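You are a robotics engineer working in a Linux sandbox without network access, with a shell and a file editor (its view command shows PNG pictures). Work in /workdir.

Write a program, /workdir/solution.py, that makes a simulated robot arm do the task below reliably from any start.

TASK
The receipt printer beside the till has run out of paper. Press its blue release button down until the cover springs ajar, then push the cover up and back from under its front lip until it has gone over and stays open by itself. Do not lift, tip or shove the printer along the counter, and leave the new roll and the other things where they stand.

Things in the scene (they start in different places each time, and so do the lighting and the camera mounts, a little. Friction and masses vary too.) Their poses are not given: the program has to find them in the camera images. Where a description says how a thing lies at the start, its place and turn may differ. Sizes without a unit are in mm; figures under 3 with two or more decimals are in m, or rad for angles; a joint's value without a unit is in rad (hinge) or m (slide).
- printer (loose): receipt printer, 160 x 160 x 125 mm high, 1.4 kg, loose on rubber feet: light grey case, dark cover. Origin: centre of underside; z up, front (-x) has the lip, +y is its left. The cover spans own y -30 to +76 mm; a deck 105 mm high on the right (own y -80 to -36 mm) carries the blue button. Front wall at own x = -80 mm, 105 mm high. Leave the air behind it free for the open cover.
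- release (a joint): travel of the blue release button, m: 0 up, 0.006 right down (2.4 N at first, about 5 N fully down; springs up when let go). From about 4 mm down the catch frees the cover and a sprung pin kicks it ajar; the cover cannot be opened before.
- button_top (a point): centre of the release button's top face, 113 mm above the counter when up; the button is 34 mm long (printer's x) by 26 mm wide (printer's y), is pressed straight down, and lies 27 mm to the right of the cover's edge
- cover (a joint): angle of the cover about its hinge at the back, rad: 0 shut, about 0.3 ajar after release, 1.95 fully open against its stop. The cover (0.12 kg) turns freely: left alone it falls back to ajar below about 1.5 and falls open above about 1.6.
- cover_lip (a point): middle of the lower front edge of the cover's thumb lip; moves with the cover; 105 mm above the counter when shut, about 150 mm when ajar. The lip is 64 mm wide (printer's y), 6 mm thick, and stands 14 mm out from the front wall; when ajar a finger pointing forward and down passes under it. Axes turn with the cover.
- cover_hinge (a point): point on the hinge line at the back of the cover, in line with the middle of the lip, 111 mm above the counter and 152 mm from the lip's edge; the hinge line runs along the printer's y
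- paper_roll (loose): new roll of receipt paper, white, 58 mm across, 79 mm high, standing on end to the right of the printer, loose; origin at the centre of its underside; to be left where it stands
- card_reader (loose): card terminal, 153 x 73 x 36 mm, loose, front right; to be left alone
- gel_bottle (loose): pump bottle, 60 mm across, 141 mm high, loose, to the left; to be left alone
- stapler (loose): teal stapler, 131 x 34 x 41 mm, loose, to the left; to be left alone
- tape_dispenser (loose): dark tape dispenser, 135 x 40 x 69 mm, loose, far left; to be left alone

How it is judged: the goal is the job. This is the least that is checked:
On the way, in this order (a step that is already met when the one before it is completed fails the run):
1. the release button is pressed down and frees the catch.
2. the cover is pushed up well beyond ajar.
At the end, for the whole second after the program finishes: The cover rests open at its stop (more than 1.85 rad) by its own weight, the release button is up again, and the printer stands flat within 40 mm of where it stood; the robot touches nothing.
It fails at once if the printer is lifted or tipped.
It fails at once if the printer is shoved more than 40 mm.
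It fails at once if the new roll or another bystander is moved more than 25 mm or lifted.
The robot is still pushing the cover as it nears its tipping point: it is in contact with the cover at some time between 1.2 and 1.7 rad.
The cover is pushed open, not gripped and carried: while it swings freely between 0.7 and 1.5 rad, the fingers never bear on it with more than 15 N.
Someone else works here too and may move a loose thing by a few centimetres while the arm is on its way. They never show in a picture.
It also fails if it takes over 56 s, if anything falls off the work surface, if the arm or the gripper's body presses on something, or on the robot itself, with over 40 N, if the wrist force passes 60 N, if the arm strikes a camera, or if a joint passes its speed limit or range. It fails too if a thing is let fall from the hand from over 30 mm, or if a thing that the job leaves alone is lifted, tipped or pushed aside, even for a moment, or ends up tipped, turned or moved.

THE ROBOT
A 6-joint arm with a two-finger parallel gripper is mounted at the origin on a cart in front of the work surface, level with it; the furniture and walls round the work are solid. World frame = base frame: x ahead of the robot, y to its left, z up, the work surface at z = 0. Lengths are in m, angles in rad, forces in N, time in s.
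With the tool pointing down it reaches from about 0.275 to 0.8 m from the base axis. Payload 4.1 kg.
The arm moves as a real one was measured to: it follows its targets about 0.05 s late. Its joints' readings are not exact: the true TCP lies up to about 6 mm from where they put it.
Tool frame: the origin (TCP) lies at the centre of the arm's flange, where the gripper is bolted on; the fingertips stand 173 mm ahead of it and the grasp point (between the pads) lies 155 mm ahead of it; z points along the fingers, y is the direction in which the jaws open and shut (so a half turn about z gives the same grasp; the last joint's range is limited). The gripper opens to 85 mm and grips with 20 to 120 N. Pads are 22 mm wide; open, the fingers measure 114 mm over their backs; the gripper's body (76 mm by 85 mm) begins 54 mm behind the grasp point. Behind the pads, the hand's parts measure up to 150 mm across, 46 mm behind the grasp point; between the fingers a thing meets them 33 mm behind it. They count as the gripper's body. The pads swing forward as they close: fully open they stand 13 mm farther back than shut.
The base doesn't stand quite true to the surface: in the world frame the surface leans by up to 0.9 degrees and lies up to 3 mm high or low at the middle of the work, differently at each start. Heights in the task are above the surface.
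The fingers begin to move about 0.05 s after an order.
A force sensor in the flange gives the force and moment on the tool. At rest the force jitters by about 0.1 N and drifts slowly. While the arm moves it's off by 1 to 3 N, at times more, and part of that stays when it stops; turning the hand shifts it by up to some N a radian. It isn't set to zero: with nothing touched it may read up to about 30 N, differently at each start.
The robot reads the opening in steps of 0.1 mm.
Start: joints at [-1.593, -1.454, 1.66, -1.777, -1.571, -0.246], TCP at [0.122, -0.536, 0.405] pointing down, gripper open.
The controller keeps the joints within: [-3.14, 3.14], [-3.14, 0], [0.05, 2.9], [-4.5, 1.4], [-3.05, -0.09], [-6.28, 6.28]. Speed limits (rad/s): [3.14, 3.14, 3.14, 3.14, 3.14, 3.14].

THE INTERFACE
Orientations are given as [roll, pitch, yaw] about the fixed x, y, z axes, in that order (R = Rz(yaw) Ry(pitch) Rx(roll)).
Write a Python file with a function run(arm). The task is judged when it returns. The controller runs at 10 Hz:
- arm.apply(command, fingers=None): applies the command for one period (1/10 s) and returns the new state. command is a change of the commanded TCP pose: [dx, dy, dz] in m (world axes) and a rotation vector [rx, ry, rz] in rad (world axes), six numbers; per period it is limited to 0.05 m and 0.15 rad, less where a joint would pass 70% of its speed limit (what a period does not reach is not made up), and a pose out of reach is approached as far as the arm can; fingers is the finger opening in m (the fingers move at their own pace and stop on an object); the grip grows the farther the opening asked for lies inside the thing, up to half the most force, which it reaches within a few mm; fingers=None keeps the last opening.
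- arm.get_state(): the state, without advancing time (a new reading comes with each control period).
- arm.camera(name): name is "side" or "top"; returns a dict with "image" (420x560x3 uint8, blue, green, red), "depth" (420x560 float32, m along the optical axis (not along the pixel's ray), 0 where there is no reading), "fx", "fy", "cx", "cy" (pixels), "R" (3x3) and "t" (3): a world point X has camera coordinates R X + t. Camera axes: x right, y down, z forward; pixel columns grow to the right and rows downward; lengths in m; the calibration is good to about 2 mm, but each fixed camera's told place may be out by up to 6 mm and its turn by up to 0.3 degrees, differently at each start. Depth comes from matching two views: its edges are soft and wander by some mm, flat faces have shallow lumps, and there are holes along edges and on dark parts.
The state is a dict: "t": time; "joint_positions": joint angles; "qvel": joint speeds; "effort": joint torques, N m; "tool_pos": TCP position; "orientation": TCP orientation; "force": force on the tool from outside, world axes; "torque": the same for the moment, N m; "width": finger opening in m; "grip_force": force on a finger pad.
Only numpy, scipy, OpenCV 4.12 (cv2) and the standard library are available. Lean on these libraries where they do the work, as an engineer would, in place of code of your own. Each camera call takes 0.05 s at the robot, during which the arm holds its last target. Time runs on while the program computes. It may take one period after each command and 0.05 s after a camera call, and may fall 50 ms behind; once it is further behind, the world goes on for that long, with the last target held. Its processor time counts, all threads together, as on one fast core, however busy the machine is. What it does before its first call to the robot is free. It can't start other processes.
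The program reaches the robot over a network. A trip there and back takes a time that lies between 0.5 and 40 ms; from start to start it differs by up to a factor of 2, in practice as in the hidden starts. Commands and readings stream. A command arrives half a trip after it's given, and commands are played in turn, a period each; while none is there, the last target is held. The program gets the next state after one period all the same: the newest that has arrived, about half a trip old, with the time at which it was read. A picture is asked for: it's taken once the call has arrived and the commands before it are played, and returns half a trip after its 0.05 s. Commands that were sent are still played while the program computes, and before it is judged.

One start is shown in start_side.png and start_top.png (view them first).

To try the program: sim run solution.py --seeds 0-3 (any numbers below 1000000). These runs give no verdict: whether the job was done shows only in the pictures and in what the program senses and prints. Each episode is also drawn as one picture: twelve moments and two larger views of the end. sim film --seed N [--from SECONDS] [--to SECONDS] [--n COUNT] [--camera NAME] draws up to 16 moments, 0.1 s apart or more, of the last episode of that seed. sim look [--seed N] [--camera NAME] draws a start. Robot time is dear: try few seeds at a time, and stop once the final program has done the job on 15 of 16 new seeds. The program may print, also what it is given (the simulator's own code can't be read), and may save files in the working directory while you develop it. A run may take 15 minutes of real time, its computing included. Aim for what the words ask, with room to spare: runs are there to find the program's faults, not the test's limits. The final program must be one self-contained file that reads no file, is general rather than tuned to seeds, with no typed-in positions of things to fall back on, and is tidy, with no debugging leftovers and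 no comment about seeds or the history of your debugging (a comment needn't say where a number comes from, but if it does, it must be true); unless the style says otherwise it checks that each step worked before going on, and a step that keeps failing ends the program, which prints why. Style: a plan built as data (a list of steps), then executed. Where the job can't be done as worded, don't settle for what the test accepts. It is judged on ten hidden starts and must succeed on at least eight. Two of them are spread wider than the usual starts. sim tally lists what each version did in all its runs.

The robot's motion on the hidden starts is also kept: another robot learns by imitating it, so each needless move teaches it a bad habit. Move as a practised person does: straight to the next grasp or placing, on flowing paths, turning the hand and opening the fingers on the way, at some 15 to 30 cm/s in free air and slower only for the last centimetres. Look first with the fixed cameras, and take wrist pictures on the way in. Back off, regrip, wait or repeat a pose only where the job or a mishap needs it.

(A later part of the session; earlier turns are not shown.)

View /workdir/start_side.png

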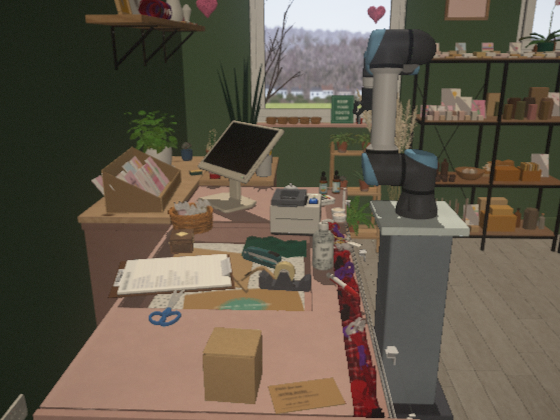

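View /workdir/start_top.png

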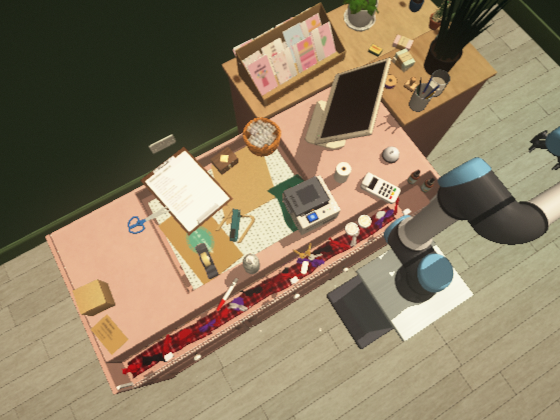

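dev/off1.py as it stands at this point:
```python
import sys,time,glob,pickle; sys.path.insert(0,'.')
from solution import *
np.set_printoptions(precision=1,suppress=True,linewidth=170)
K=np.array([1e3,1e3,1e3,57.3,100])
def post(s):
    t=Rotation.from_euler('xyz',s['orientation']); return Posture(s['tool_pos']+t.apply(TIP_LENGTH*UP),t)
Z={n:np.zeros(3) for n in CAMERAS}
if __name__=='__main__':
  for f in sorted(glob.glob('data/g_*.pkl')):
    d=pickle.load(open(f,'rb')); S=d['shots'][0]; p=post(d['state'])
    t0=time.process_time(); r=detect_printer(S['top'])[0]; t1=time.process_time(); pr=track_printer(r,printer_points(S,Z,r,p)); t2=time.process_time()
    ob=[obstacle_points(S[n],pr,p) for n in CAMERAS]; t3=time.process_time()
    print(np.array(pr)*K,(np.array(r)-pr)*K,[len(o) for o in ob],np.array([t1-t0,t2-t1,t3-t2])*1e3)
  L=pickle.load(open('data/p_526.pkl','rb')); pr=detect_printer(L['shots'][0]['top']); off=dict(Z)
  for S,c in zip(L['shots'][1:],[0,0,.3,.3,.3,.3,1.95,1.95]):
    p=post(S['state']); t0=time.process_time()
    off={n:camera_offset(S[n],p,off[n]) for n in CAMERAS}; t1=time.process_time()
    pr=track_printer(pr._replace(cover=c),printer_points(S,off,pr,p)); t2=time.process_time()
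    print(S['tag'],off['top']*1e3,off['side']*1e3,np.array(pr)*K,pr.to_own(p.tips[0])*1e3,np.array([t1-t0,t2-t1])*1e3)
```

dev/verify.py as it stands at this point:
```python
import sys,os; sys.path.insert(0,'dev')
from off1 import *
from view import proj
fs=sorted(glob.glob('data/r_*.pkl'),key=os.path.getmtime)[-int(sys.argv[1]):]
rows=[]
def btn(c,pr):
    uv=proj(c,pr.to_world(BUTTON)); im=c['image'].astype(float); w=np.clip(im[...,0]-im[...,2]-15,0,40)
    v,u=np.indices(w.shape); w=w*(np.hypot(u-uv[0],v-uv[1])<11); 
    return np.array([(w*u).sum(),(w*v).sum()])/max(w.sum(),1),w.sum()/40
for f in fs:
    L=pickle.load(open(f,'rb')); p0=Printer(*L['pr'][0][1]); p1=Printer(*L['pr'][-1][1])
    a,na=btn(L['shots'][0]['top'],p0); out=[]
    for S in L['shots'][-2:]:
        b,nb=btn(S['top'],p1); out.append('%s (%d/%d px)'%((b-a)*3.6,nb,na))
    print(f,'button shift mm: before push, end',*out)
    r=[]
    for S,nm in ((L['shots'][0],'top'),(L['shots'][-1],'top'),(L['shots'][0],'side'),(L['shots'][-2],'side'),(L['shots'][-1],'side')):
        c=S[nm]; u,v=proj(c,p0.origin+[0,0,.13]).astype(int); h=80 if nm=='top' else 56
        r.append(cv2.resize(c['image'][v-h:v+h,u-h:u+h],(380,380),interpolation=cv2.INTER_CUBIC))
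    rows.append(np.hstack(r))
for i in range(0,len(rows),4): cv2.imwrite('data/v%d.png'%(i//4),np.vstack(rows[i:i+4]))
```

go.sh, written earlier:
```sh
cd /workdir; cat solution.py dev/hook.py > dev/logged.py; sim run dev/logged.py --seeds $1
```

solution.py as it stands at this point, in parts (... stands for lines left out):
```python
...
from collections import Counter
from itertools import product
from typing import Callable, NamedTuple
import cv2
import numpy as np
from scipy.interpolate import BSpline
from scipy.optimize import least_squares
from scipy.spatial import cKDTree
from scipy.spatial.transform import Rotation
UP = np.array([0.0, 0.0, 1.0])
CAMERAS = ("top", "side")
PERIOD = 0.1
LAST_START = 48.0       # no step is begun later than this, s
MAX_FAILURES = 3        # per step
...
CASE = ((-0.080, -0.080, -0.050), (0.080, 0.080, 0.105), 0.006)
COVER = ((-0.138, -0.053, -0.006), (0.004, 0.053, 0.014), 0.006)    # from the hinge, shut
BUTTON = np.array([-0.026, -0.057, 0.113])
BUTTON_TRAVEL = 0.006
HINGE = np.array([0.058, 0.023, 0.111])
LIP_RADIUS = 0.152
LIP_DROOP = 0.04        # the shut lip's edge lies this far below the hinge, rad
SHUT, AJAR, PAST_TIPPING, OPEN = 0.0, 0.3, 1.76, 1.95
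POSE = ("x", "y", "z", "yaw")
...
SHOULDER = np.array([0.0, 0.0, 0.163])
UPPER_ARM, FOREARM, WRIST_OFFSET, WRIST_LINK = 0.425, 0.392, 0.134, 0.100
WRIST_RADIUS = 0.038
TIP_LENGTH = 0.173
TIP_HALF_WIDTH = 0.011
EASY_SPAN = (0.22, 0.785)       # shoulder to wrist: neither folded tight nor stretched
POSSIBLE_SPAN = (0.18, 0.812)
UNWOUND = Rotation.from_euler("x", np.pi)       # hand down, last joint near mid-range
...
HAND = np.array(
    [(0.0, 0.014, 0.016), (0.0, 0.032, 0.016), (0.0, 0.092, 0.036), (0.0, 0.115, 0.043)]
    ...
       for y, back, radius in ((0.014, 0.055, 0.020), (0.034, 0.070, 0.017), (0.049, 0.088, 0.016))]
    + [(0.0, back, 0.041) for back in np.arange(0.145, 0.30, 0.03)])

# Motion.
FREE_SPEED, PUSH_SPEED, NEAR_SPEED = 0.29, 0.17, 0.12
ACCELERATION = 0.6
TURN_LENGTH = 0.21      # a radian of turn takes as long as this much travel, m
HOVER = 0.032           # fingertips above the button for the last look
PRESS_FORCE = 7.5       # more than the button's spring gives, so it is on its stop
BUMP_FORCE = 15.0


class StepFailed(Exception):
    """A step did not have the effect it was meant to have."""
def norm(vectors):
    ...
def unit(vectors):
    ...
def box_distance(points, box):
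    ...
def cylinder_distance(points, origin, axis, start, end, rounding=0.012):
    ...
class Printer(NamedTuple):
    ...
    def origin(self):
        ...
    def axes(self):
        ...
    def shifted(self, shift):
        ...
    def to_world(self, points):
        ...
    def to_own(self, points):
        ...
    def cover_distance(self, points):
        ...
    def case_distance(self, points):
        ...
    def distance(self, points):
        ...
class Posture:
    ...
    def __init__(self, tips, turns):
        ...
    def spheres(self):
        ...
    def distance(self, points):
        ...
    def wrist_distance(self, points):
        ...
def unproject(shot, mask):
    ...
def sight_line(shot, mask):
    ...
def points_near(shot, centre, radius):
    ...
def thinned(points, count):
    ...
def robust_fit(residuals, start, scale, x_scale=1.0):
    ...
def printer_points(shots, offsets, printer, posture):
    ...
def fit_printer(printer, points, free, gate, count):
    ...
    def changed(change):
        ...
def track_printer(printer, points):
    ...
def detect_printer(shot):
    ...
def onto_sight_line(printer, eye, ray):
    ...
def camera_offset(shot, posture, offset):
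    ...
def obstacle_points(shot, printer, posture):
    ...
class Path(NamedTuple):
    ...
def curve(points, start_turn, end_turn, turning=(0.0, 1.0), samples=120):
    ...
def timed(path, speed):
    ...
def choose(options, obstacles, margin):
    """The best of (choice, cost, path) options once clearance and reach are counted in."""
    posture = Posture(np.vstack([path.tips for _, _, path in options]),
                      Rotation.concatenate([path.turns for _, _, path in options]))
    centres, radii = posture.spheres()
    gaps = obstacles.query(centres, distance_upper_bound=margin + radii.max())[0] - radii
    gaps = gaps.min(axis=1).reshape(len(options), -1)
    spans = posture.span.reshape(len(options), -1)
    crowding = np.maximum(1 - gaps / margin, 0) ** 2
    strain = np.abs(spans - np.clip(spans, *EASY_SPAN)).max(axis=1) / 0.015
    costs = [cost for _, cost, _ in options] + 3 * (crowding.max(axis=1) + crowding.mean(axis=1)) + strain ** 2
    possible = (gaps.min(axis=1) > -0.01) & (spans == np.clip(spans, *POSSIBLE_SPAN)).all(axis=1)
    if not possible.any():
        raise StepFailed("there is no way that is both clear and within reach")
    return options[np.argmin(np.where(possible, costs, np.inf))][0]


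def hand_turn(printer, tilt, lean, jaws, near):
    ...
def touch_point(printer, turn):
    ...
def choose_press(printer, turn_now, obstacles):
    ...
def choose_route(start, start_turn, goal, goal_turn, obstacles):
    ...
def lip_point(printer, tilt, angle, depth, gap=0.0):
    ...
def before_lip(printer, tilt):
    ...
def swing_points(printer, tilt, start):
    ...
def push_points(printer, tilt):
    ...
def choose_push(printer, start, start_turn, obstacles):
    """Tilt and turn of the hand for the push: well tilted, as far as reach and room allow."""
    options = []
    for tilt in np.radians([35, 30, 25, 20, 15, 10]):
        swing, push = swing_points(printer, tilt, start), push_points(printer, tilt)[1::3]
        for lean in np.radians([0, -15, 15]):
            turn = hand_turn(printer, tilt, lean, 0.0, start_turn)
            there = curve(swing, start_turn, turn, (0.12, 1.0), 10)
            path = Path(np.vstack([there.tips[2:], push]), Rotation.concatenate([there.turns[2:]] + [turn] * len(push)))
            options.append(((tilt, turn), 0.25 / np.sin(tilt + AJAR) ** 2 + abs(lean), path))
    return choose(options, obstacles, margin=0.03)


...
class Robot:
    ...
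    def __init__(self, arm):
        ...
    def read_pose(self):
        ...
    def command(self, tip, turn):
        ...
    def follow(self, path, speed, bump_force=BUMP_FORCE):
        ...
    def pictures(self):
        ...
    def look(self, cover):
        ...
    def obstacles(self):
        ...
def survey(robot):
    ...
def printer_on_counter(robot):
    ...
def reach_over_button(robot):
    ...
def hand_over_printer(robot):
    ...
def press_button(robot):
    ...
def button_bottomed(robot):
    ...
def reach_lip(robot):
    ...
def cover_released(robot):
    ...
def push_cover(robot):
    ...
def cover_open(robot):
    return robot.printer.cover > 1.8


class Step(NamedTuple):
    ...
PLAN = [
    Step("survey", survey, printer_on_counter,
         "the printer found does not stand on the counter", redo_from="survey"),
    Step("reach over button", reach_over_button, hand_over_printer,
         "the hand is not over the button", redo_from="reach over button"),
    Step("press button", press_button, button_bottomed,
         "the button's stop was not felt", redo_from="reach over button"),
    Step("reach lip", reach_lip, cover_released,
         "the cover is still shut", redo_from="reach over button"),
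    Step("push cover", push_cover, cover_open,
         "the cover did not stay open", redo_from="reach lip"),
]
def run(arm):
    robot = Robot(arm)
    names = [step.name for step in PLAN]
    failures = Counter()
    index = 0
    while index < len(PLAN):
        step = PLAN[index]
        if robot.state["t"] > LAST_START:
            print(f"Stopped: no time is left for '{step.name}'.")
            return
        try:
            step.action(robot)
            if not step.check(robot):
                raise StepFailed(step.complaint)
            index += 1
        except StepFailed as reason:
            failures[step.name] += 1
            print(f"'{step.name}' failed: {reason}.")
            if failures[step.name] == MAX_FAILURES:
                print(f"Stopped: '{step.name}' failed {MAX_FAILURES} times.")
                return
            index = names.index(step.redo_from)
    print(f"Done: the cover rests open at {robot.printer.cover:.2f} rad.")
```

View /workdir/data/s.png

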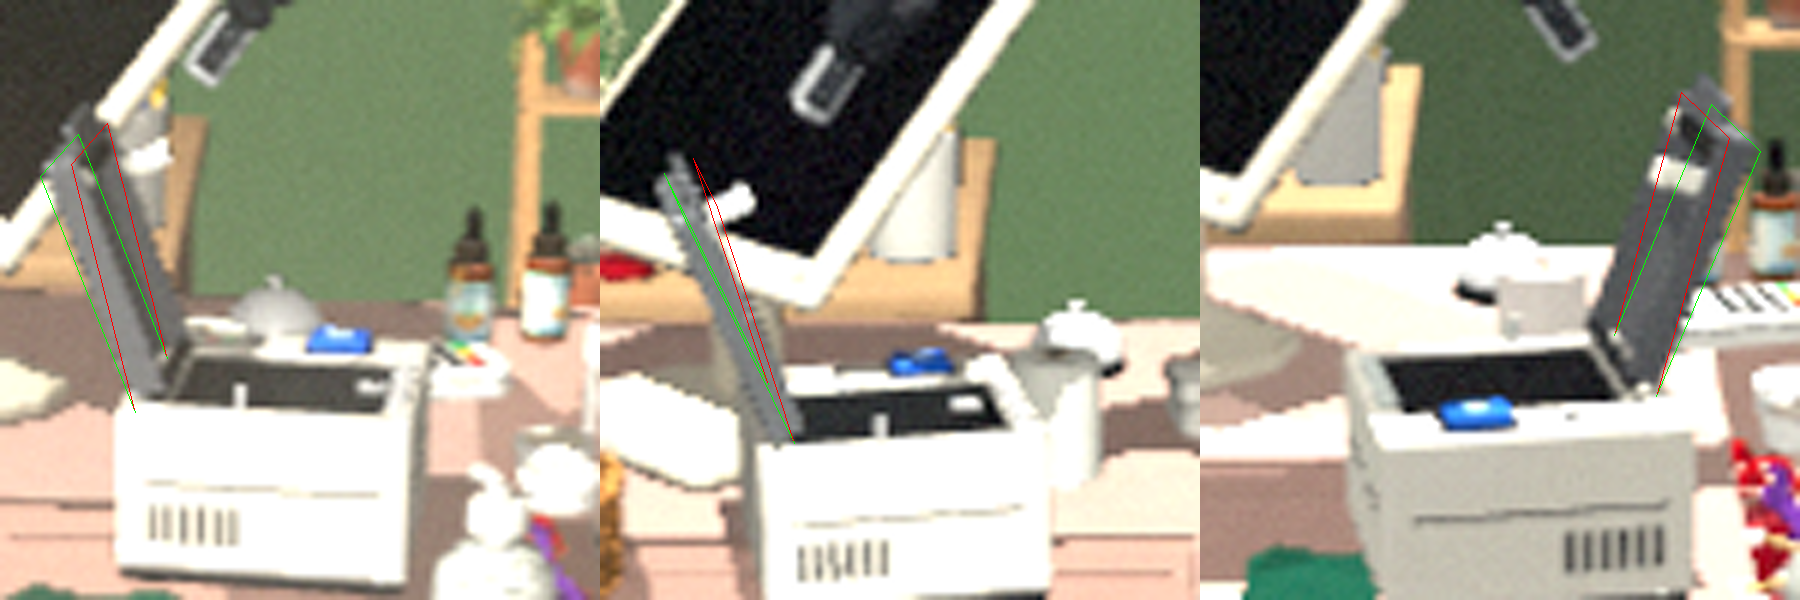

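```bash
cd /workdir; python3 - <<'E'
s=open('solution.py').read()
def rep(a,b):
    global s
    assert s.count(a)==1,a
    s=s.replace(a,b)
rep('''    return robot.printer.cover > 1.8
''','''    """Left alone beyond its tipping point, the cover can only be resting on its stop."""
    return robot.printer.cover > 1.7
''')
rep('''    print(f"Done: the cover rests open at {robot.printer.cover:.2f} rad.")''','''    print(f"Done: the cover stays open by itself (seen at about {robot.printer.cover:.1f} rad).")''')
rep("HOVER = 0.032 ","HOVER = 0.036 ")
rep('''    costs = [cost for _, cost, _ in options] + 3 * (crowding.max(axis=1) + crowding.mean(axis=1)) + strain ** 2
''','''    costs = np.array([cost for _, cost, _ in options])
    costs += 3 * (crowding.max(axis=1) + crowding.mean(axis=1)) + strain ** 2
''')
rep('''            path = Path(np.vstack([there.tips[2:], push]), Rotation.concatenate([there.turns[2:]] + [turn] * len(push)))
''','''            path = Path(np.vstack([there.tips[2:], push]),
                        Rotation.concatenate([there.turns[2:]] + [turn] * len(push)))
''')
open('solution.py','w').write(s)
E
cat solution.py dev/hook.py dev/f1.py > dev/fault1.py; sim run dev/fault1.py --seeds 6; sed -n '160,520p' solution.py
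```

```text
seed 6: ran (12.31 s, 0.05 s of it while the program computed)
  peaks (forces smoothed over 0.04 s; joint_speed as a share of its limit): {'wrist_N': 19.11, 'joint_speed': 0.34}
  printed:
    survey [468.1 290.8  13.4  11.5   0. ]
    reach over button t=3.9 maxF 3.5 d [-26.1 -32.7 -12.3 -12.4] cover 0.00 off [ 0.3  1.5 10.3] [-4.1  3.3  2.8] 
    press button      t=6.0 maxF 17.3 tip [-26.  -59.  105.2] axis [-0.  0.] [ 0.2  0.8  1.9  3.3  3.8  4.9  4.9  4.9  5.3  5.1 15.9]
    reach lip         t=8.0 maxF 5.1 d [ 0.4 -0.3 -0.3 -0. ] cover 0.31 off [ 2.7 -1.9 10.4] [-3.7  4.1  3. ] tilt 35
    push cover        t=11.0 maxF 2.6 d [ 0.2  0.7 -0.3 -1.2] cover 1.88 off [1.3 1.1 8.1] [-3.2  3.   0.2] 
    Done: the cover stays open by itself (seen at about 1.9 rad).
seed 6 drawn, picture: /workdir/pics/film_32_6.png
1 run
        """Rough distance from points to the arm in its first pose."""
        centres, radii = self.spheres()
        gaps, nearest = cKDTree(centres[0]).query(points)
        return gaps - radii[nearest]

    def wrist_distance(self, points):
        """Signed distance from points to the wrist and the gripper's neck in the first pose."""
        return np.minimum.reduce([
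            cylinder_distance(points, self.wrist3[0], self.pointing[0], -0.056, 0.160),
            cylinder_distance(points, self.wrist2[0], self.outward[0], -0.054, WRIST_LINK),
            cylinder_distance(points, self.wrist1[0], self.left[0], -0.047, WRIST_OFFSET)])


# ------------------------------------------------------------------------ perception

def unproject(shot, mask):
    """World points of the masked pixels that have a depth reading."""
    rows, cols = np.nonzero(mask & (shot["depth"] > 0))
    depth = shot["depth"][rows, cols]
    seen = np.column_stack([(cols - shot["cx"]) / shot["fx"] * depth,
                            (rows - shot["cy"]) / shot["fy"] * depth, depth])
    return (seen - shot["t"]) @ shot["R"]


def sight_line(shot, mask):
    """The camera's place and the direction in which it sees the middle of a patch."""
    outline = cv2.moments(cv2.convexHull(cv2.findNonZero(mask.astype(np.uint8))))
    pixel = np.array([outline["m10"], outline["m01"]]) / max(outline["m00"], 1)
    ray = np.r_[(pixel - (shot["cx"], shot["cy"])) / (shot["fx"], shot["fy"]), 1.0]
    return -shot["t"] @ shot["R"], ray @ shot["R"]


def points_near(shot, centre, radius):
    """World points of a picture that lie within a ball."""
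    x, y, depth = shot["R"] @ centre + shot["t"]
    pixel = (int(x / depth * shot["fx"] + shot["cx"]), int(y / depth * shot["fy"] + shot["cy"]))
    disc = cv2.circle(np.zeros(shot["depth"].shape, np.uint8), pixel,
                      int(1.1 * radius / depth * shot["fx"]), 1, cv2.FILLED)
    points = unproject(shot, (disc > 0) & (np.abs(shot["depth"] - depth) < radius))
    return points[norm(points - centre) < radius]


def thinned(points, count):
    return points[::max(1, len(points) // count)]


def robust_fit(residuals, start, scale, x_scale=1.0):
    return least_squares(residuals, start, loss="soft_l1", f_scale=scale, x_scale=x_scale,
                         ftol=1e-3, max_nfev=12).x


def printer_points(shots, offsets, printer, posture):
    """Points from the pictures round the printer, without the counter and the arm."""
    centre = printer.origin + 0.11 * UP
    points = np.vstack([points_near(shot, centre + offsets[name], 0.22) - offsets[name]
                        for name, shot in shots.items()])
    points = points[points[:, 2] > printer.z + 0.025]
    return points[posture.distance(points) > 0.008]


def fit_printer(printer, points, free, gate, count):
    """Refine the named fields of the printer on the points within a gate of its surface."""
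    near = thinned(points[np.abs(printer.distance(points)) < gate], count)
    if len(near) < 50:
        raise StepFailed("too little of the printer is in view")

    def changed(change):
        return printer._replace(**{name: getattr(printer, name) + d for name, d in zip(free, change)})

    scales = [0.2 if name in ("yaw", "cover") else 0.02 for name in free]
    return changed(robust_fit(lambda change: changed(change).distance(near),
                              np.zeros(len(free)), gate / 5, scales))


def track_printer(printer, points):
    """Follow the printer, which may have been slid some centimetres, and find its cover's angle.

    The height is freed last: until the angle is known, the cover's top could pass for the case's.
    """
    for gate in (0.06, 0.03, 0.015):
        printer = fit_printer(printer, points, ("x", "y", "yaw"), gate, 600)
    clear_of_case = thinned(points[printer.case_distance(points) > 0.008], 600)
    printer = max((printer._replace(cover=angle) for angle in (SHUT, *np.linspace(0.2, OPEN, 26))),
                  key=lambda guess: np.sum(np.abs(guess.cover_distance(clear_of_case)) < 0.007))
    return fit_printer(printer, points, POSE if printer.cover == SHUT else (*POSE, "cover"), 0.010, 2500)


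def detect_printer(shot):
    """Find a blue patch at button height with a case round it.

    Returns the shut printer's rough pose and the line of sight to its button.
    """
    blue = cv2.inRange(cv2.cvtColor(shot["image"], cv2.COLOR_BGR2HSV), (98, 100, 50), (125, 255, 255))
    _, labels, stats, _ = cv2.connectedComponentsWithStats(blue)
    areas = stats[:, cv2.CC_STAT_AREA]
    best, most = None, 700
    for label in np.flatnonzero((areas > 12) & (areas < 200)):
        patch = unproject(shot, labels == label)
        if len(patch) < 6 or abs(np.median(patch[:, 2]) - BUTTON[2]) > 0.03:
            continue
        button = np.median(patch, axis=0)
        points = points_near(shot, button, 0.19)
        points = points[np.abs(points[:, 2] - button[2]) < 0.03][::3]
        for yaw in np.arange(-np.pi, np.pi, 0.1):
            guess = Printer(*(button - cv2.Rodrigues(yaw * UP)[0] @ BUTTON), yaw, SHUT)
            support = 3 * np.sum(np.abs(guess.distance(points)) < 0.006)
            if support > most:
                best, most = (guess, sight_line(shot, labels == label)), support
    if best is None:
        raise StepFailed("no printer with a blue button is in view")
    return best


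def onto_sight_line(printer, eye, ray):
    """Sharpen a depth fit with the button's place in the colour picture, unless it has moved."""
    button = printer.to_world(BUTTON)
    miss = eye + ray * (button[2] - eye[2]) / ray[2] - button
    return printer.shifted(0.65 * miss) if norm(miss) < 0.012 else printer


def camera_offset(shot, posture, offset):
    """How far a camera sees the wrist from where the joint readings put it."""
    points = points_near(shot, (posture.wrist3[0] + posture.wrist2[0]) / 2, 0.19)
    for gate, count in ((0.025, 400), (0.008, 1200)):
        near = thinned(points[np.abs(posture.wrist_distance(points - offset)) < gate], count) - offset
        if len(near) < 150:
            break
        offset = offset + robust_fit(lambda d: np.r_[posture.wrist_distance(near - d), d],
                                     np.zeros(3), 0.003, 0.01)
    return offset


def obstacle_points(shot, printer, posture):
    """Whatever stands tall over the counter, other than the printer and the arm."""
    solid = cv2.morphologyEx(shot["depth"], cv2.MORPH_GRADIENT, np.ones((2, 2))) < 0.03
    solid[1::2] = solid[:, 1::2] = False
    points = unproject(shot, solid)
    x, y, z = points.T
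    points = points[(x > 0.25) & (np.hypot(x, y) < 1.1) & (z > printer.z + 0.06) & (z < 0.8)]
    return points[(printer.distance(points) > 0.03) & (posture.distance(points) > 0.04)]


# -------------------------------------------------------------------------- planning

class Path(NamedTuple):
    """Fingertip positions and hand turns, densely sampled."""
    tips: np.ndarray
    turns: Rotation


def curve(points, start_turn, end_turn, turning=(0.0, 1.0), samples=120):
    """A smooth path guided by points; the hand turns over the given share of its length."""
    degree = min(3, len(points) - 1)
    knots = np.r_[np.zeros(degree), np.linspace(0, 1, len(points) - degree + 1), np.ones(degree)]
    tips = BSpline(knots, np.array(points), degree)(np.linspace(0, 1, samples))
    length = np.r_[0, np.cumsum(norm(np.diff(tips, axis=0)) + 1e-9)]
    share = np.interp(length / length[-1], turning, (0, 1))
    share = (share + share ** 2 * (3 - 2 * share)) / 2
    turn = (end_turn * start_turn.inv()).as_rotvec()
    return Path(tips, Rotation.from_rotvec(share[:, None] * turn) * start_turn)


def timed(path, speed):
    """Resample a path at the control period, from rest to rest, slowing down in bends."""
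    steps = np.diff(path.tips, axis=0)
    turned = (path.turns[1:] * path.turns[:-1].inv()).magnitude()
    posture = Posture(*path)
    elbow_bent = 2 * norm(np.diff(posture.elbow, axis=0)) / UPPER_ARM
    wrist_wound = turned + norm(np.diff(posture.left, axis=0))
    angles = np.maximum.reduce([turned, elbow_bent, 0.75 * wrist_wound])
    lengths = np.maximum(norm(steps), TURN_LENGTH * angles) + 1e-9
    along = np.r_[0, np.cumsum(lengths)]
    bend = norm(np.diff(steps / lengths[:, None], axis=0)) / lengths[1:]
    squared = np.r_[0, np.minimum(speed ** 2, ACCELERATION / (bend + 1e-9)), 0]
    gain = 2 * ACCELERATION * along
    squared = np.minimum.accumulate(squared - gain) + gain
    squared = np.minimum.accumulate((squared + gain)[::-1])[::-1] - gain
    speeds = np.sqrt(np.maximum(squared, 0))
    times = np.r_[0, np.cumsum(2 * lengths / (speeds[1:] + speeds[:-1]))]
    ticks = np.linspace(0, times[-1], int(np.ceil(times[-1] / PERIOD)) + 1)[1:]
    index = np.interp(ticks, times, np.arange(len(times)))
    before = np.minimum(index.astype(int), len(steps) - 1)
    share = (index - before)[:, None]
    turns = (path.turns[before + 1] * path.turns[before].inv()).as_rotvec()
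    return Path(path.tips[before] + share * steps[before],
                Rotation.from_rotvec(share * turns) * path.turns[before])


def choose(options, obstacles, margin):
    """The best of (choice, cost, path) options once clearance and reach are counted in."""
    posture = Posture(np.vstack([path.tips for _, _, path in options]),
                      Rotation.concatenate([path.turns for _, _, path in options]))
    centres, radii = posture.spheres()
    gaps = obstacles.query(centres, distance_upper_bound=margin + radii.max())[0] - radii
    gaps = gaps.min(axis=1).reshape(len(options), -1)
    spans = posture.span.reshape(len(options), -1)
    crowding = np.maximum(1 - gaps / margin, 0) ** 2
    strain = np.abs(spans - np.clip(spans, *EASY_SPAN)).max(axis=1) / 0.015
    costs = np.array([cost for _, cost, _ in options])
    costs += 3 * (crowding.max(axis=1) + crowding.mean(axis=1)) + strain ** 2
    possible = (gaps.min(axis=1) > -0.01) & (spans == np.clip(spans, *POSSIBLE_SPAN)).all(axis=1)
    if not possible.any():
        raise StepFailed("there is no way that is both clear and within reach")
    return options[np.argmin(np.where(possible, costs, np.inf))][0]


def hand_turn(printer, tilt, lean, jaws, near):
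    """The hand pointing down, swung by tilt to the printer's back and by lean to its left.

    jaws is 0 with the jaws along the printer's y and a quarter turn with them along its x.
    Of the two equal turns the one nearer to `near` is taken; close calls go to the one that
    winds the last joint up less.
    """
    swing = Rotation.from_euler("ZYX", [printer.yaw, -tilt, lean])
    return min((swing * Rotation.from_euler("xz", [np.pi, jaws + flip]) for flip in (0, np.pi)),
               key=lambda turn: (turn * near.inv()).magnitude() + 0.2 * (turn * UNWOUND.inv()).magnitude())


def touch_point(printer, turn):
    """Where the fingertips are when their lowest part meets the button, a little off the cover."""
    sides = turn.as_matrix()[:, :2]
    lowest = -sides @ np.clip(sides[2] / 0.2, -1, 1) * TIP_HALF_WIDTH
    return printer.to_world(BUTTON - [0.0, 0.002, 0.0]) - lowest


def choose_press(printer, turn_now, obstacles):
    """The hand's turn for the press: upright, narrow side to the cover, unless hemmed in."""
    options = []
    for tilt, lean in product(np.radians([0, -12, 12, -22, 22]), np.radians([0, -8, 10])):
        turn = hand_turn(printer, tilt, lean, np.pi / 2, turn_now)
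        tips = touch_point(printer, turn) + np.outer([HOVER, -BUTTON_TRAVEL], UP)
        cost = 2 * np.hypot(tilt, 2 * lean) + (turn * turn_now.inv()).magnitude()
        options.append((turn, cost, Path(tips, Rotation.concatenate([turn, turn]))))
    return choose(options, obstacles, margin=0.025)


def choose_route(start, start_turn, goal, goal_turn, obstacles):
    """A path that comes down on the goal, bowed up or towards the base only as needed."""
    options = []
    for lift, pull in product((0.0, 0.06, 0.14), repeat=2):
        via = 0.35 * start + 0.65 * goal
        via[:2] -= pull * unit(via[:2])
        via[2] = max(start[2], goal[2] + 0.05) + lift
        points = [start, via, goal + (0.06 + lift / 2) * UP, goal]
        options.append((points, 4 * np.hypot(lift, pull), curve(points, start_turn, goal_turn, (0, 0.9), 24)))
    return curve(choose(options, obstacles, margin=0.06), start_turn, goal_turn, (0, 0.9))


def lip_point(printer, tilt, angle, depth, gap=0.0):
    """Fingertip position `depth` past the lip's edge and `gap` short of touching it.

    The lip rides on the fingers' leading face until the cover is as steep as they are;
    from there on the fingertips bear on the cover's underside.
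    """
    slope = angle - LIP_DROOP
    inward = np.array([np.cos(slope), 0.0, -np.sin(slope)])
    pointing = np.array([np.sin(tilt), 0.0, -np.cos(tilt)])
    leading = np.array([np.cos(tilt), 0.0, np.sin(tilt)])
    past = pointing if slope + tilt < np.pi / 2 else inward
    return printer.to_world(HINGE - LIP_RADIUS * inward + depth * past - (TIP_HALF_WIDTH + gap) * leading)


def before_lip(printer, tilt):
    return lip_point(printer, tilt, printer.cover, depth=-0.008, gap=0.013)


def swing_points(printer, tilt, start):
    """Guide points to the front of the lip; from the button they lead round the cover's corner."""
    goal = before_lip(printer, tilt)
    own_start, own_goal = printer.to_own(start), printer.to_own(goal)
    height = own_goal[2] + 0.018
    if own_start[2] > own_goal[2] - 0.02:
        via = [(own_goal[0] - 0.015, own_goal[1], max(height, own_start[2]))]
    else:
        via = [(own_start[0], own_start[1], height - 0.01),
               (own_goal[0] + 0.005, own_start[1] - 0.005, height + 0.005),
               (own_goal[0] - 0.008, own_goal[1] - 0.015, height)]
    return [start, *printer.to_world(via), goal]


def push_points(printer, tilt):
    """Guide points in under the lip and along its arc.

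    The fingers join the arc below the lip and draw out a little as they rise, so that
    friction helps to lift the lip instead of wedging it towards the hinge.
    """
    start = min(printer.cover, PAST_TIPPING - 0.3)
    angles = np.r_[start + np.array([-0.09, -0.06, -0.02]), np.linspace(start + 0.05, PAST_TIPPING, 12)]
    depths = np.interp(angles - start, (-0.09, 0.2, 0.6), (0.024, 0.016, 0.015))
    return [lip_point(printer, tilt, printer.cover, depth=0.014, gap=0.012),
            *(lip_point(printer, tilt, angle, depth) for angle, depth in zip(angles, depths))]


def choose_push(printer, start, start_turn, obstacles):
    """Tilt and turn of the hand for the push: well tilted, as far as reach and room allow."""
    options = []
    for tilt in np.radians([35, 30, 25, 20, 15, 10]):
        swing, push = swing_points(printer, tilt, start), push_points(printer, tilt)[1::3]
        for lean in np.radians([0, -15, 15]):
            turn = hand_turn(printer, tilt, lean, 0.0, start_turn)
            there = curve(swing, start_turn, turn, (0.12, 1.0), 10)
            path = Path(np.vstack([there.tips[2:], push]),
                        Rotation.concatenate([there.turns[2:]] + [turn] * len(push)))
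            options.append(((tilt, turn), 0.25 / np.sin(tilt + AJAR) ** 2 + abs(lean), path))
    return choose(options, obstacles, margin=0.03)


# ------------------------------------------------------------------------- the robot

class Robot:
    """The arm with its commanded pose, and what is known of the scene."""

    def __init__(self, arm):
        self.arm = arm
        self.offsets = {name: np.zeros(3) for name in CAMERAS}
        self.scenery = {}
        self.printer = None
        self.button_sight = None
        self.tilt = None
        self.pressed_with = 0.0
        self.read_pose()

    def read_pose(self):
        """Take the resting arm's pose as the commanded one, and its force reading as zero."""
        self.state = self.arm.get_state()
        self.turn = Rotation.from_euler("xyz", self.state["orientation"])
        self.tip = self.state["tool_pos"] + self.turn.apply(TIP_LENGTH * UP)
        self.resting_force = np.array(self.state["force"])

    def command(self, tip, turn):
        """Head for a fingertip pose for one period, fingers shut; returns the force felt."""
        shift = tip - self.tip + self.turn.apply(TIP_LENGTH * UP) - turn.apply(TIP_LENGTH * UP)
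        self.state = self.arm.apply(np.r_[shift, (turn * self.turn.inv()).as_rotvec()], fingers=0.0)
        self.tip, self.turn = tip, turn
        return self.state["force"] - self.resting_force

    def follow(self, path, speed, bump_force=BUMP_FORCE):
        """Run along a path; after a bump, go back the last few centimetres and fail."""
        trail = [(self.tip, self.turn)]
        for pose in zip(*timed(path, speed)):
            if norm(self.command(*pose)) > bump_force:
                for earlier in trail[:-5:-1]:
                    self.command(*earlier)
                raise StepFailed("the hand bumped into something")
            trail.append(pose)

    def pictures(self):
        shots = {name: self.arm.camera(name) for name in CAMERAS}
        self.read_pose()
        return shots, Posture(self.tip, self.turn)

    def look(self, cover):
        """Locate the printer relative to the hand; `cover` is the angle expected."""
        shots, posture = self.pictures()
        offsets = {name: camera_offset(shots[name], posture, self.offsets[name]) for name in CAMERAS}
        expected = self.printer._replace(cover=cover).shifted(self.offsets["top"] - offsets["top"])
        printer = track_printer(expected, printer_points(shots, offsets, expected, posture))
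        eye, ray = self.button_sight
        self.printer = onto_sight_line(printer, eye - offsets["top"], ray)
        self.offsets = offsets
```

```bash
cd /workdir; cat > dev/bottle.py <<'E'
import sys; sys.path.insert(0,'dev')
from off1 import *
import solution as so
rng=np.random.default_rng(0); ALL=[]
for f in sorted(glob.glob('data/g_*.pkl')):
    d=pickle.load(open(f,'rb')); S=d['shots'][0]; p=post(d['state']); pr=detect_printer(S['top'])[0]
    ob=[obstacle_points(S[n],pr,p) for n in CAMERAS]; b=[o[(o[:,0]<.45)&(o[:,1]>.42)&(o[:,1]<.65)] for o in ob]
    c=np.median(b[0][b[0][:,2]>.08],0); B=np.vstack(b); tree=cKDTree(B)
    true=np.array([(c[0]+r*np.cos(a),c[1]+r*np.sin(a),z) for r,z in((.03,.1),(.03,.08),(.028,.141),(.01,.141)) for a in np.arange(0,6.3,.3)]); tt=cKDTree(true); res=[]
    for dist in (.13,.15,.17,.2):
        w=[]
        for k in range(6):
            yaw=rng.uniform(-1.2,-.5); q=Printer(0,0,0,yaw,.3); o=np.r_[c[:2],0]-q.to_world([-dist,rng.uniform(-.04,.08),0]); q=q.shifted(o)
            turn=hand_turn(q,0,0,np.pi/2,UNWOUND); low=touch_point(q,turn)-.006*UP
            try: tilt,t2=choose_push(q,low,turn,tree)
            except StepFailed: w.append(np.nan); continue
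            sw=curve(swing_points(q,tilt,low),turn,t2,(.12,1),30); pu=curve([sw.tips[-1],*push_points(q,tilt)],t2,t2,samples=40)
            w.append(min((tt.query(Posture(*x).spheres()[0])[0]-Posture(*x).spheres()[1]).min() for x in(sw,pu)))
        res.append(np.nanmin(w) if not np.isnan(w).all() else np.nan)
    print('bottle',c[:2]*1e3,'top z',[round(x[:,2].max()*1e3) for x in b],'dist to printer %.0f'%(norm(c[:2]-pr.origin[:2])*1e3),'worst true clearance at 130/150/170/200',np.array(res)*1e3)
E
OMP_NUM_THREADS=1 python3 dev/bottle.py
```

```text
bottle [385.3 552.4] top z [142, 121] dist to printer 416 worst true clearance at 130/150/170/200 [-9.3 -3.5 12.1 22.1]
bottle [395.7 537.4] top z [137, 130] dist to printer 246 worst true clearance at 130/150/170/200 [-1.7 -2.6 13.1 24.1]
bottle [366.5 507.7] top z [132, 133] dist to printer 295 worst true clearance at 130/150/170/200 [-12.8  -4.1   9.8  21.7]
bottle [378.8 470. ] top z [140, 124] dist to printer 219 worst true clearance at 130/150/170/200 [-12.5  -2.5  12.5  21.6]
bottle [352.2 499.2] top z [138, 126] dist to printer 251 worst true clearance at 130/150/170/200 [-14.2  -2.1  11.2  21.6]
bottle [350.5 474.8] top z [139, 123] dist to printer 308 worst true clearance at 130/150/170/200 [-12.8  -2.5   8.7  21.8]
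bottle [390.5 488. ] top z [143, 137] dist to printer 213 worst true clearance at 130/150/170/200 [-15.2  -2.4  13.5  23. ]
bottle [310.5 482.5] top z [133, 135] dist to printer 300 worst true clearance at 130/150/170/200 [-15.3   0.9  10.8  22.1]
bottle [371.2 497.2] top z [145, 116] dist to printer 215 worst true clearance at 130/150/170/200 [-12.3  -0.9  13.5  21.5]
bottle [370. 503.] top z [137, 134] dist to printer 300 worst true clearance at 130/150/170/200 [-13.1  -4.   11.3  22.5]
bottle [331.3 463.4] top z [132, 125] dist to printer 299 worst true clearance at 130/150/170/200 [-14.6  -2.5  11.2  21.7]
bottle [371.2 480.5] top z [138, 132] dist to printer 285 worst true clearance at 130/150/170/200 [-14.2  -2.7  13.2  21.6]
bottle [361.4 533.3] top z [129, 129] dist to printer 435 worst true clearance at 130/150/170/200 [-14.   -3.5   8.2  22. ]
bottle [306.2 533.8] top z [142, 138] dist to printer 288 worst true clearance at 130/150/170/200 [-10.4  -3.5  13.8  21.6]
bottle [367.4 536.7] top z [137, 123] dist to printer 417 worst true clearance at 130/150/170/200 [-12.9  -4.2  12.7  21.4]
bottle [323.  488.9] top z [130, 125] dist to printer 205 worst true clearance at 130/150/170/200 [-13.7  -3.9   9.7  24.1]
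```

```bash
cd /workdir; md5sum solution.py; bash dev/go.sh 100-105 | grep -v -e drawn -e printed | cut -c1-150; python3 dev/verify.py 6; cp data/v0.png data/a0.png; cp data/v1.png data/a1.png
```

View /workdir/data/a0.png

View /workdir/data/a1.png

```text
988ac342fb3eda7ccd0ef1a4362f425f  solution.py
seed 100: ran (11.61 s, 0.06 s of it while the program computed)
  peaks (forces smoothed over 0.04 s; joint_speed as a share of its limit): {'wrist_N': 16.35, 'joint_speed': 0.51}
    survey [547.7 144.2   0.   43.2   0. ]
    reach over button t=3.6 maxF 3.5 d [ 5.1  6.3 -2.3  3.4] cover 0.00 off [-0.9 -7.3  2.8] [ 3.6  1.  -0.6] 
    press button      t=5.1 maxF 14.4 tip [-26.  -59.  105.2] axis [-0.  0.] [-1.  -1.2 -0.3 -0.6  1.4  2.2  3.1  3.9  4.   4.1 12.7]
    reach lip         t=7.2 maxF 4.3 d [ 1.3  0.8 -2.8 -1.4] cover 0.29 off [ 0.8 -8.9  3.9] [ 3.5 -0.3  1.4] tilt 35
    push cover        t=10.2 maxF 2.6 d [-1.1 -1.8  1.9 -0.1] cover 1.98 off [-0.3 -8.   1.5] [7.1 2.  0.8] 
    Done: the cover stays open by itself (seen at about 2.0 rad).
seed 101: ran (12.16 s, 0.13 s of it while the program computed)
  peaks (forces smoothed over 0.04 s; joint_speed as a share of its limit): {'wrist_N': 11.32, 'joint_speed': 0.44}
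    survey [ 525.5  224.3   -4.7 -166.4    0. ]
    reach over button t=4.1 maxF 2.5 d [ 4.5 -1.9  2.  -0.9] cover 0.00 off [ 3.8 -0.7 -0.9] [-1.3 -4.2  3.7] 
    press button      t=5.7 maxF 10.8 tip [-26. -59. 106.] axis [ 0. -0.] [ 0.3 -0.1  3.2  3.4  4.   4.2  4.5  4.8  4.2  4.5 10.1]
    reach lip         t=7.8 maxF 4.7 d [-0.5  0.2 -1.2  0.7] cover 0.29 off [ 3.9 -1.3 -2.1] [-0.5 -3.7  4.4] tilt 35
    push cover        t=10.8 maxF 2.6 d [-1.1  1.1  1.7  0.3] cover 1.96 off [ 1.9  0.2 -1.8] [ 0.1 -3.5  3.1] 
    Done: the cover stays open by itself (seen at about 2.0 rad).
seed 102: ran (12.29 s, 0.1 s of it while the program computed)
  peaks (forces smoothed over 0.04 s; joint_speed as a share of its limit): {'wrist_N': 10.43, 'joint_speed': 0.45}
    survey [ 530.   251.4    5.2 -171.5    0. ]
    reach over button t=4.2 maxF 2.4 d [ 8.3  4.  -8.8 -0.3] cover 0.00 off [7.2 4.  8.4] [ 4.5 -0.9  8. ] 
    press button      t=5.9 maxF 9.5 tip [-26.  -59.  106.2] axis [ 0. -0.] [-0.2  0.1 -0.1  2.8  3.1  3.5  3.6  4.1  4.6  4.5  8.8]
    reach lip         t=7.9 maxF 4.3 d [-3.   0.6  1.1  1.3] cover 0.29 off [4.1 4.6 7.9] [ 4.2 -2.4  6.6] tilt 35
    push cover        t=10.9 maxF 3.7 d [1.5 1.2 0.2 0.2] cover 1.83 off [4.4 5.4 5.6] [ 2.5 -1.6  8.8] 
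    Done: the cover stays open by itself (seen at about 1.8 rad).
seed 103: ran (12.11 s, 0.05 s of it while the program computed)
  peaks (forces smoothed over 0.04 s; joint_speed as a share of its limit): {'wrist_N': 11.18, 'joint_speed': 0.51}
    survey [527.3 324.8 -11.6 -87.3   0. ]
    reach over button t=4.2 maxF 3.8 d [11.2 -7.1  8.7 -2.5] cover 0.00 off [ 4.5  8.  -6.2] [2.3 2.2 1.4] 
    press button      t=5.8 maxF 10.5 tip [-26.  -59.  104.7] axis [ 0. -0.] [-0.5 -0.9 -0.5 -0.6  2.3  3.6  3.6  3.7  3.7  4.2  9.3]
    reach lip         t=7.9 maxF 4.0 d [ 0.9  4.6 -2.4  1.1] cover 0.27 off [ 1.4  9.9 -5.3] [-1.9  2.3  1.8] tilt 35
    push cover        t=10.8 maxF 2.8 d [ 1.1 -5.8  0.2 -0.9] cover 1.87 off [ 3.3 10.9 -7.2] [-1.   1.9  3.2] 
    Done: the cover stays open by itself (seen at about 1.9 rad).
seed 104: ran (11.63 s)
  peaks (forces smoothed over 0.04 s; joint_speed as a share of its limit): {'wrist_N': 15.46, 'joint_speed': 0.35}
    survey [570.3 177.6  -3.2 -10.6   0. ]
    reach over button t=3.7 maxF 3.2 d [ 3.7 -1.1 -0.  -0.3] cover 0.00 off [-3.6  1.9  0.8] [-3.   1.3  5.6] 
    press button      t=5.3 maxF 14.4 tip [-26.  -59.  104.9] axis [-0.  0.] [-0.8 -0.4 -0.2 -0.5  2.7  4.   3.8  4.   4.2  4.4 12.8]
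    reach lip         t=7.4 maxF 3.8 d [-0.7 -0.5  0.4 -0.8] cover 0.28 off [-2.5  1.8  1.1] [-3.5  1.4  1.7] tilt 35
    push cover        t=10.3 maxF 2.3 d [ 1.3 -1.6 -0.4  0.4] cover 1.89 off [-2.8  3.6 -0.7] [-4.5  1.1  5.4] 
    Done: the cover stays open by itself (seen at about 1.9 rad).
seed 105: ran (12.34 s, 0.05 s of it while the program computed)
  peaks (forces smoothed over 0.04 s; joint_speed as a share of its limit): {'wrist_N': 12.16, 'joint_speed': 0.53}
    survey [600.9 260.9   2.8  83.2   0. ]
    reach over button t=4.1 maxF 4.4 d [-7.   4.   1.3 -0.2] cover 0.00 off [3.4 6.9 0.7] [-4.5 -1.5 -0.7] 
    press button      t=6.0 maxF 11.5 tip [-26. -59. 102.] axis [-0.  0.] [ 0.2 -0.3  3.2  3.4  3.9  4.2  3.9  4.2  4.3  4.6 10.1]
    reach lip         t=8.1 maxF 5.5 d [-3.  -0.  -2.6  0.1] cover 0.29 off [5.  9.6 0.2] [-4.9  0.7  4.5] tilt 35
    push cover        t=11.0 maxF 2.7 d [ 0.7 -1.3  2.3 -1.6] cover 1.95 off [ 3.5 10.2 -1.5] [-3.5  1.2  2. ] 
    Done: the cover stays open by itself (seen at about 1.9 rad).
6 run
data/r_529_251.pkl button shift mm: before push, end [0. 0.] (66/66 px) [0. 0.] (66/66 px)
data/r_525_224.pkl button shift mm: before push, end [ 0.2 -0.3] (67/65 px) [-0.4  0.2] (63/65 px)
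data/r_527_324.pkl button shift mm: before push, end [-0.2 -0. ] (64/70 px) [-0.2 -0.1] (69/70 px)
data/r_547_144.pkl button shift mm: before push, end [ 0.2 -3.1] (41/55 px) [0.9 1.1] (50/55 px)
data/r_570_177.pkl button shift mm: before push, end [-0.1  0.1] (66/65 px) [ -2.3 -32.2] (77/65 px)
data/r_600_260.pkl button shift mm: before push, end [-1.3 -0.9] (57/64 px) [12.8  0.3] (9/64 px)
```

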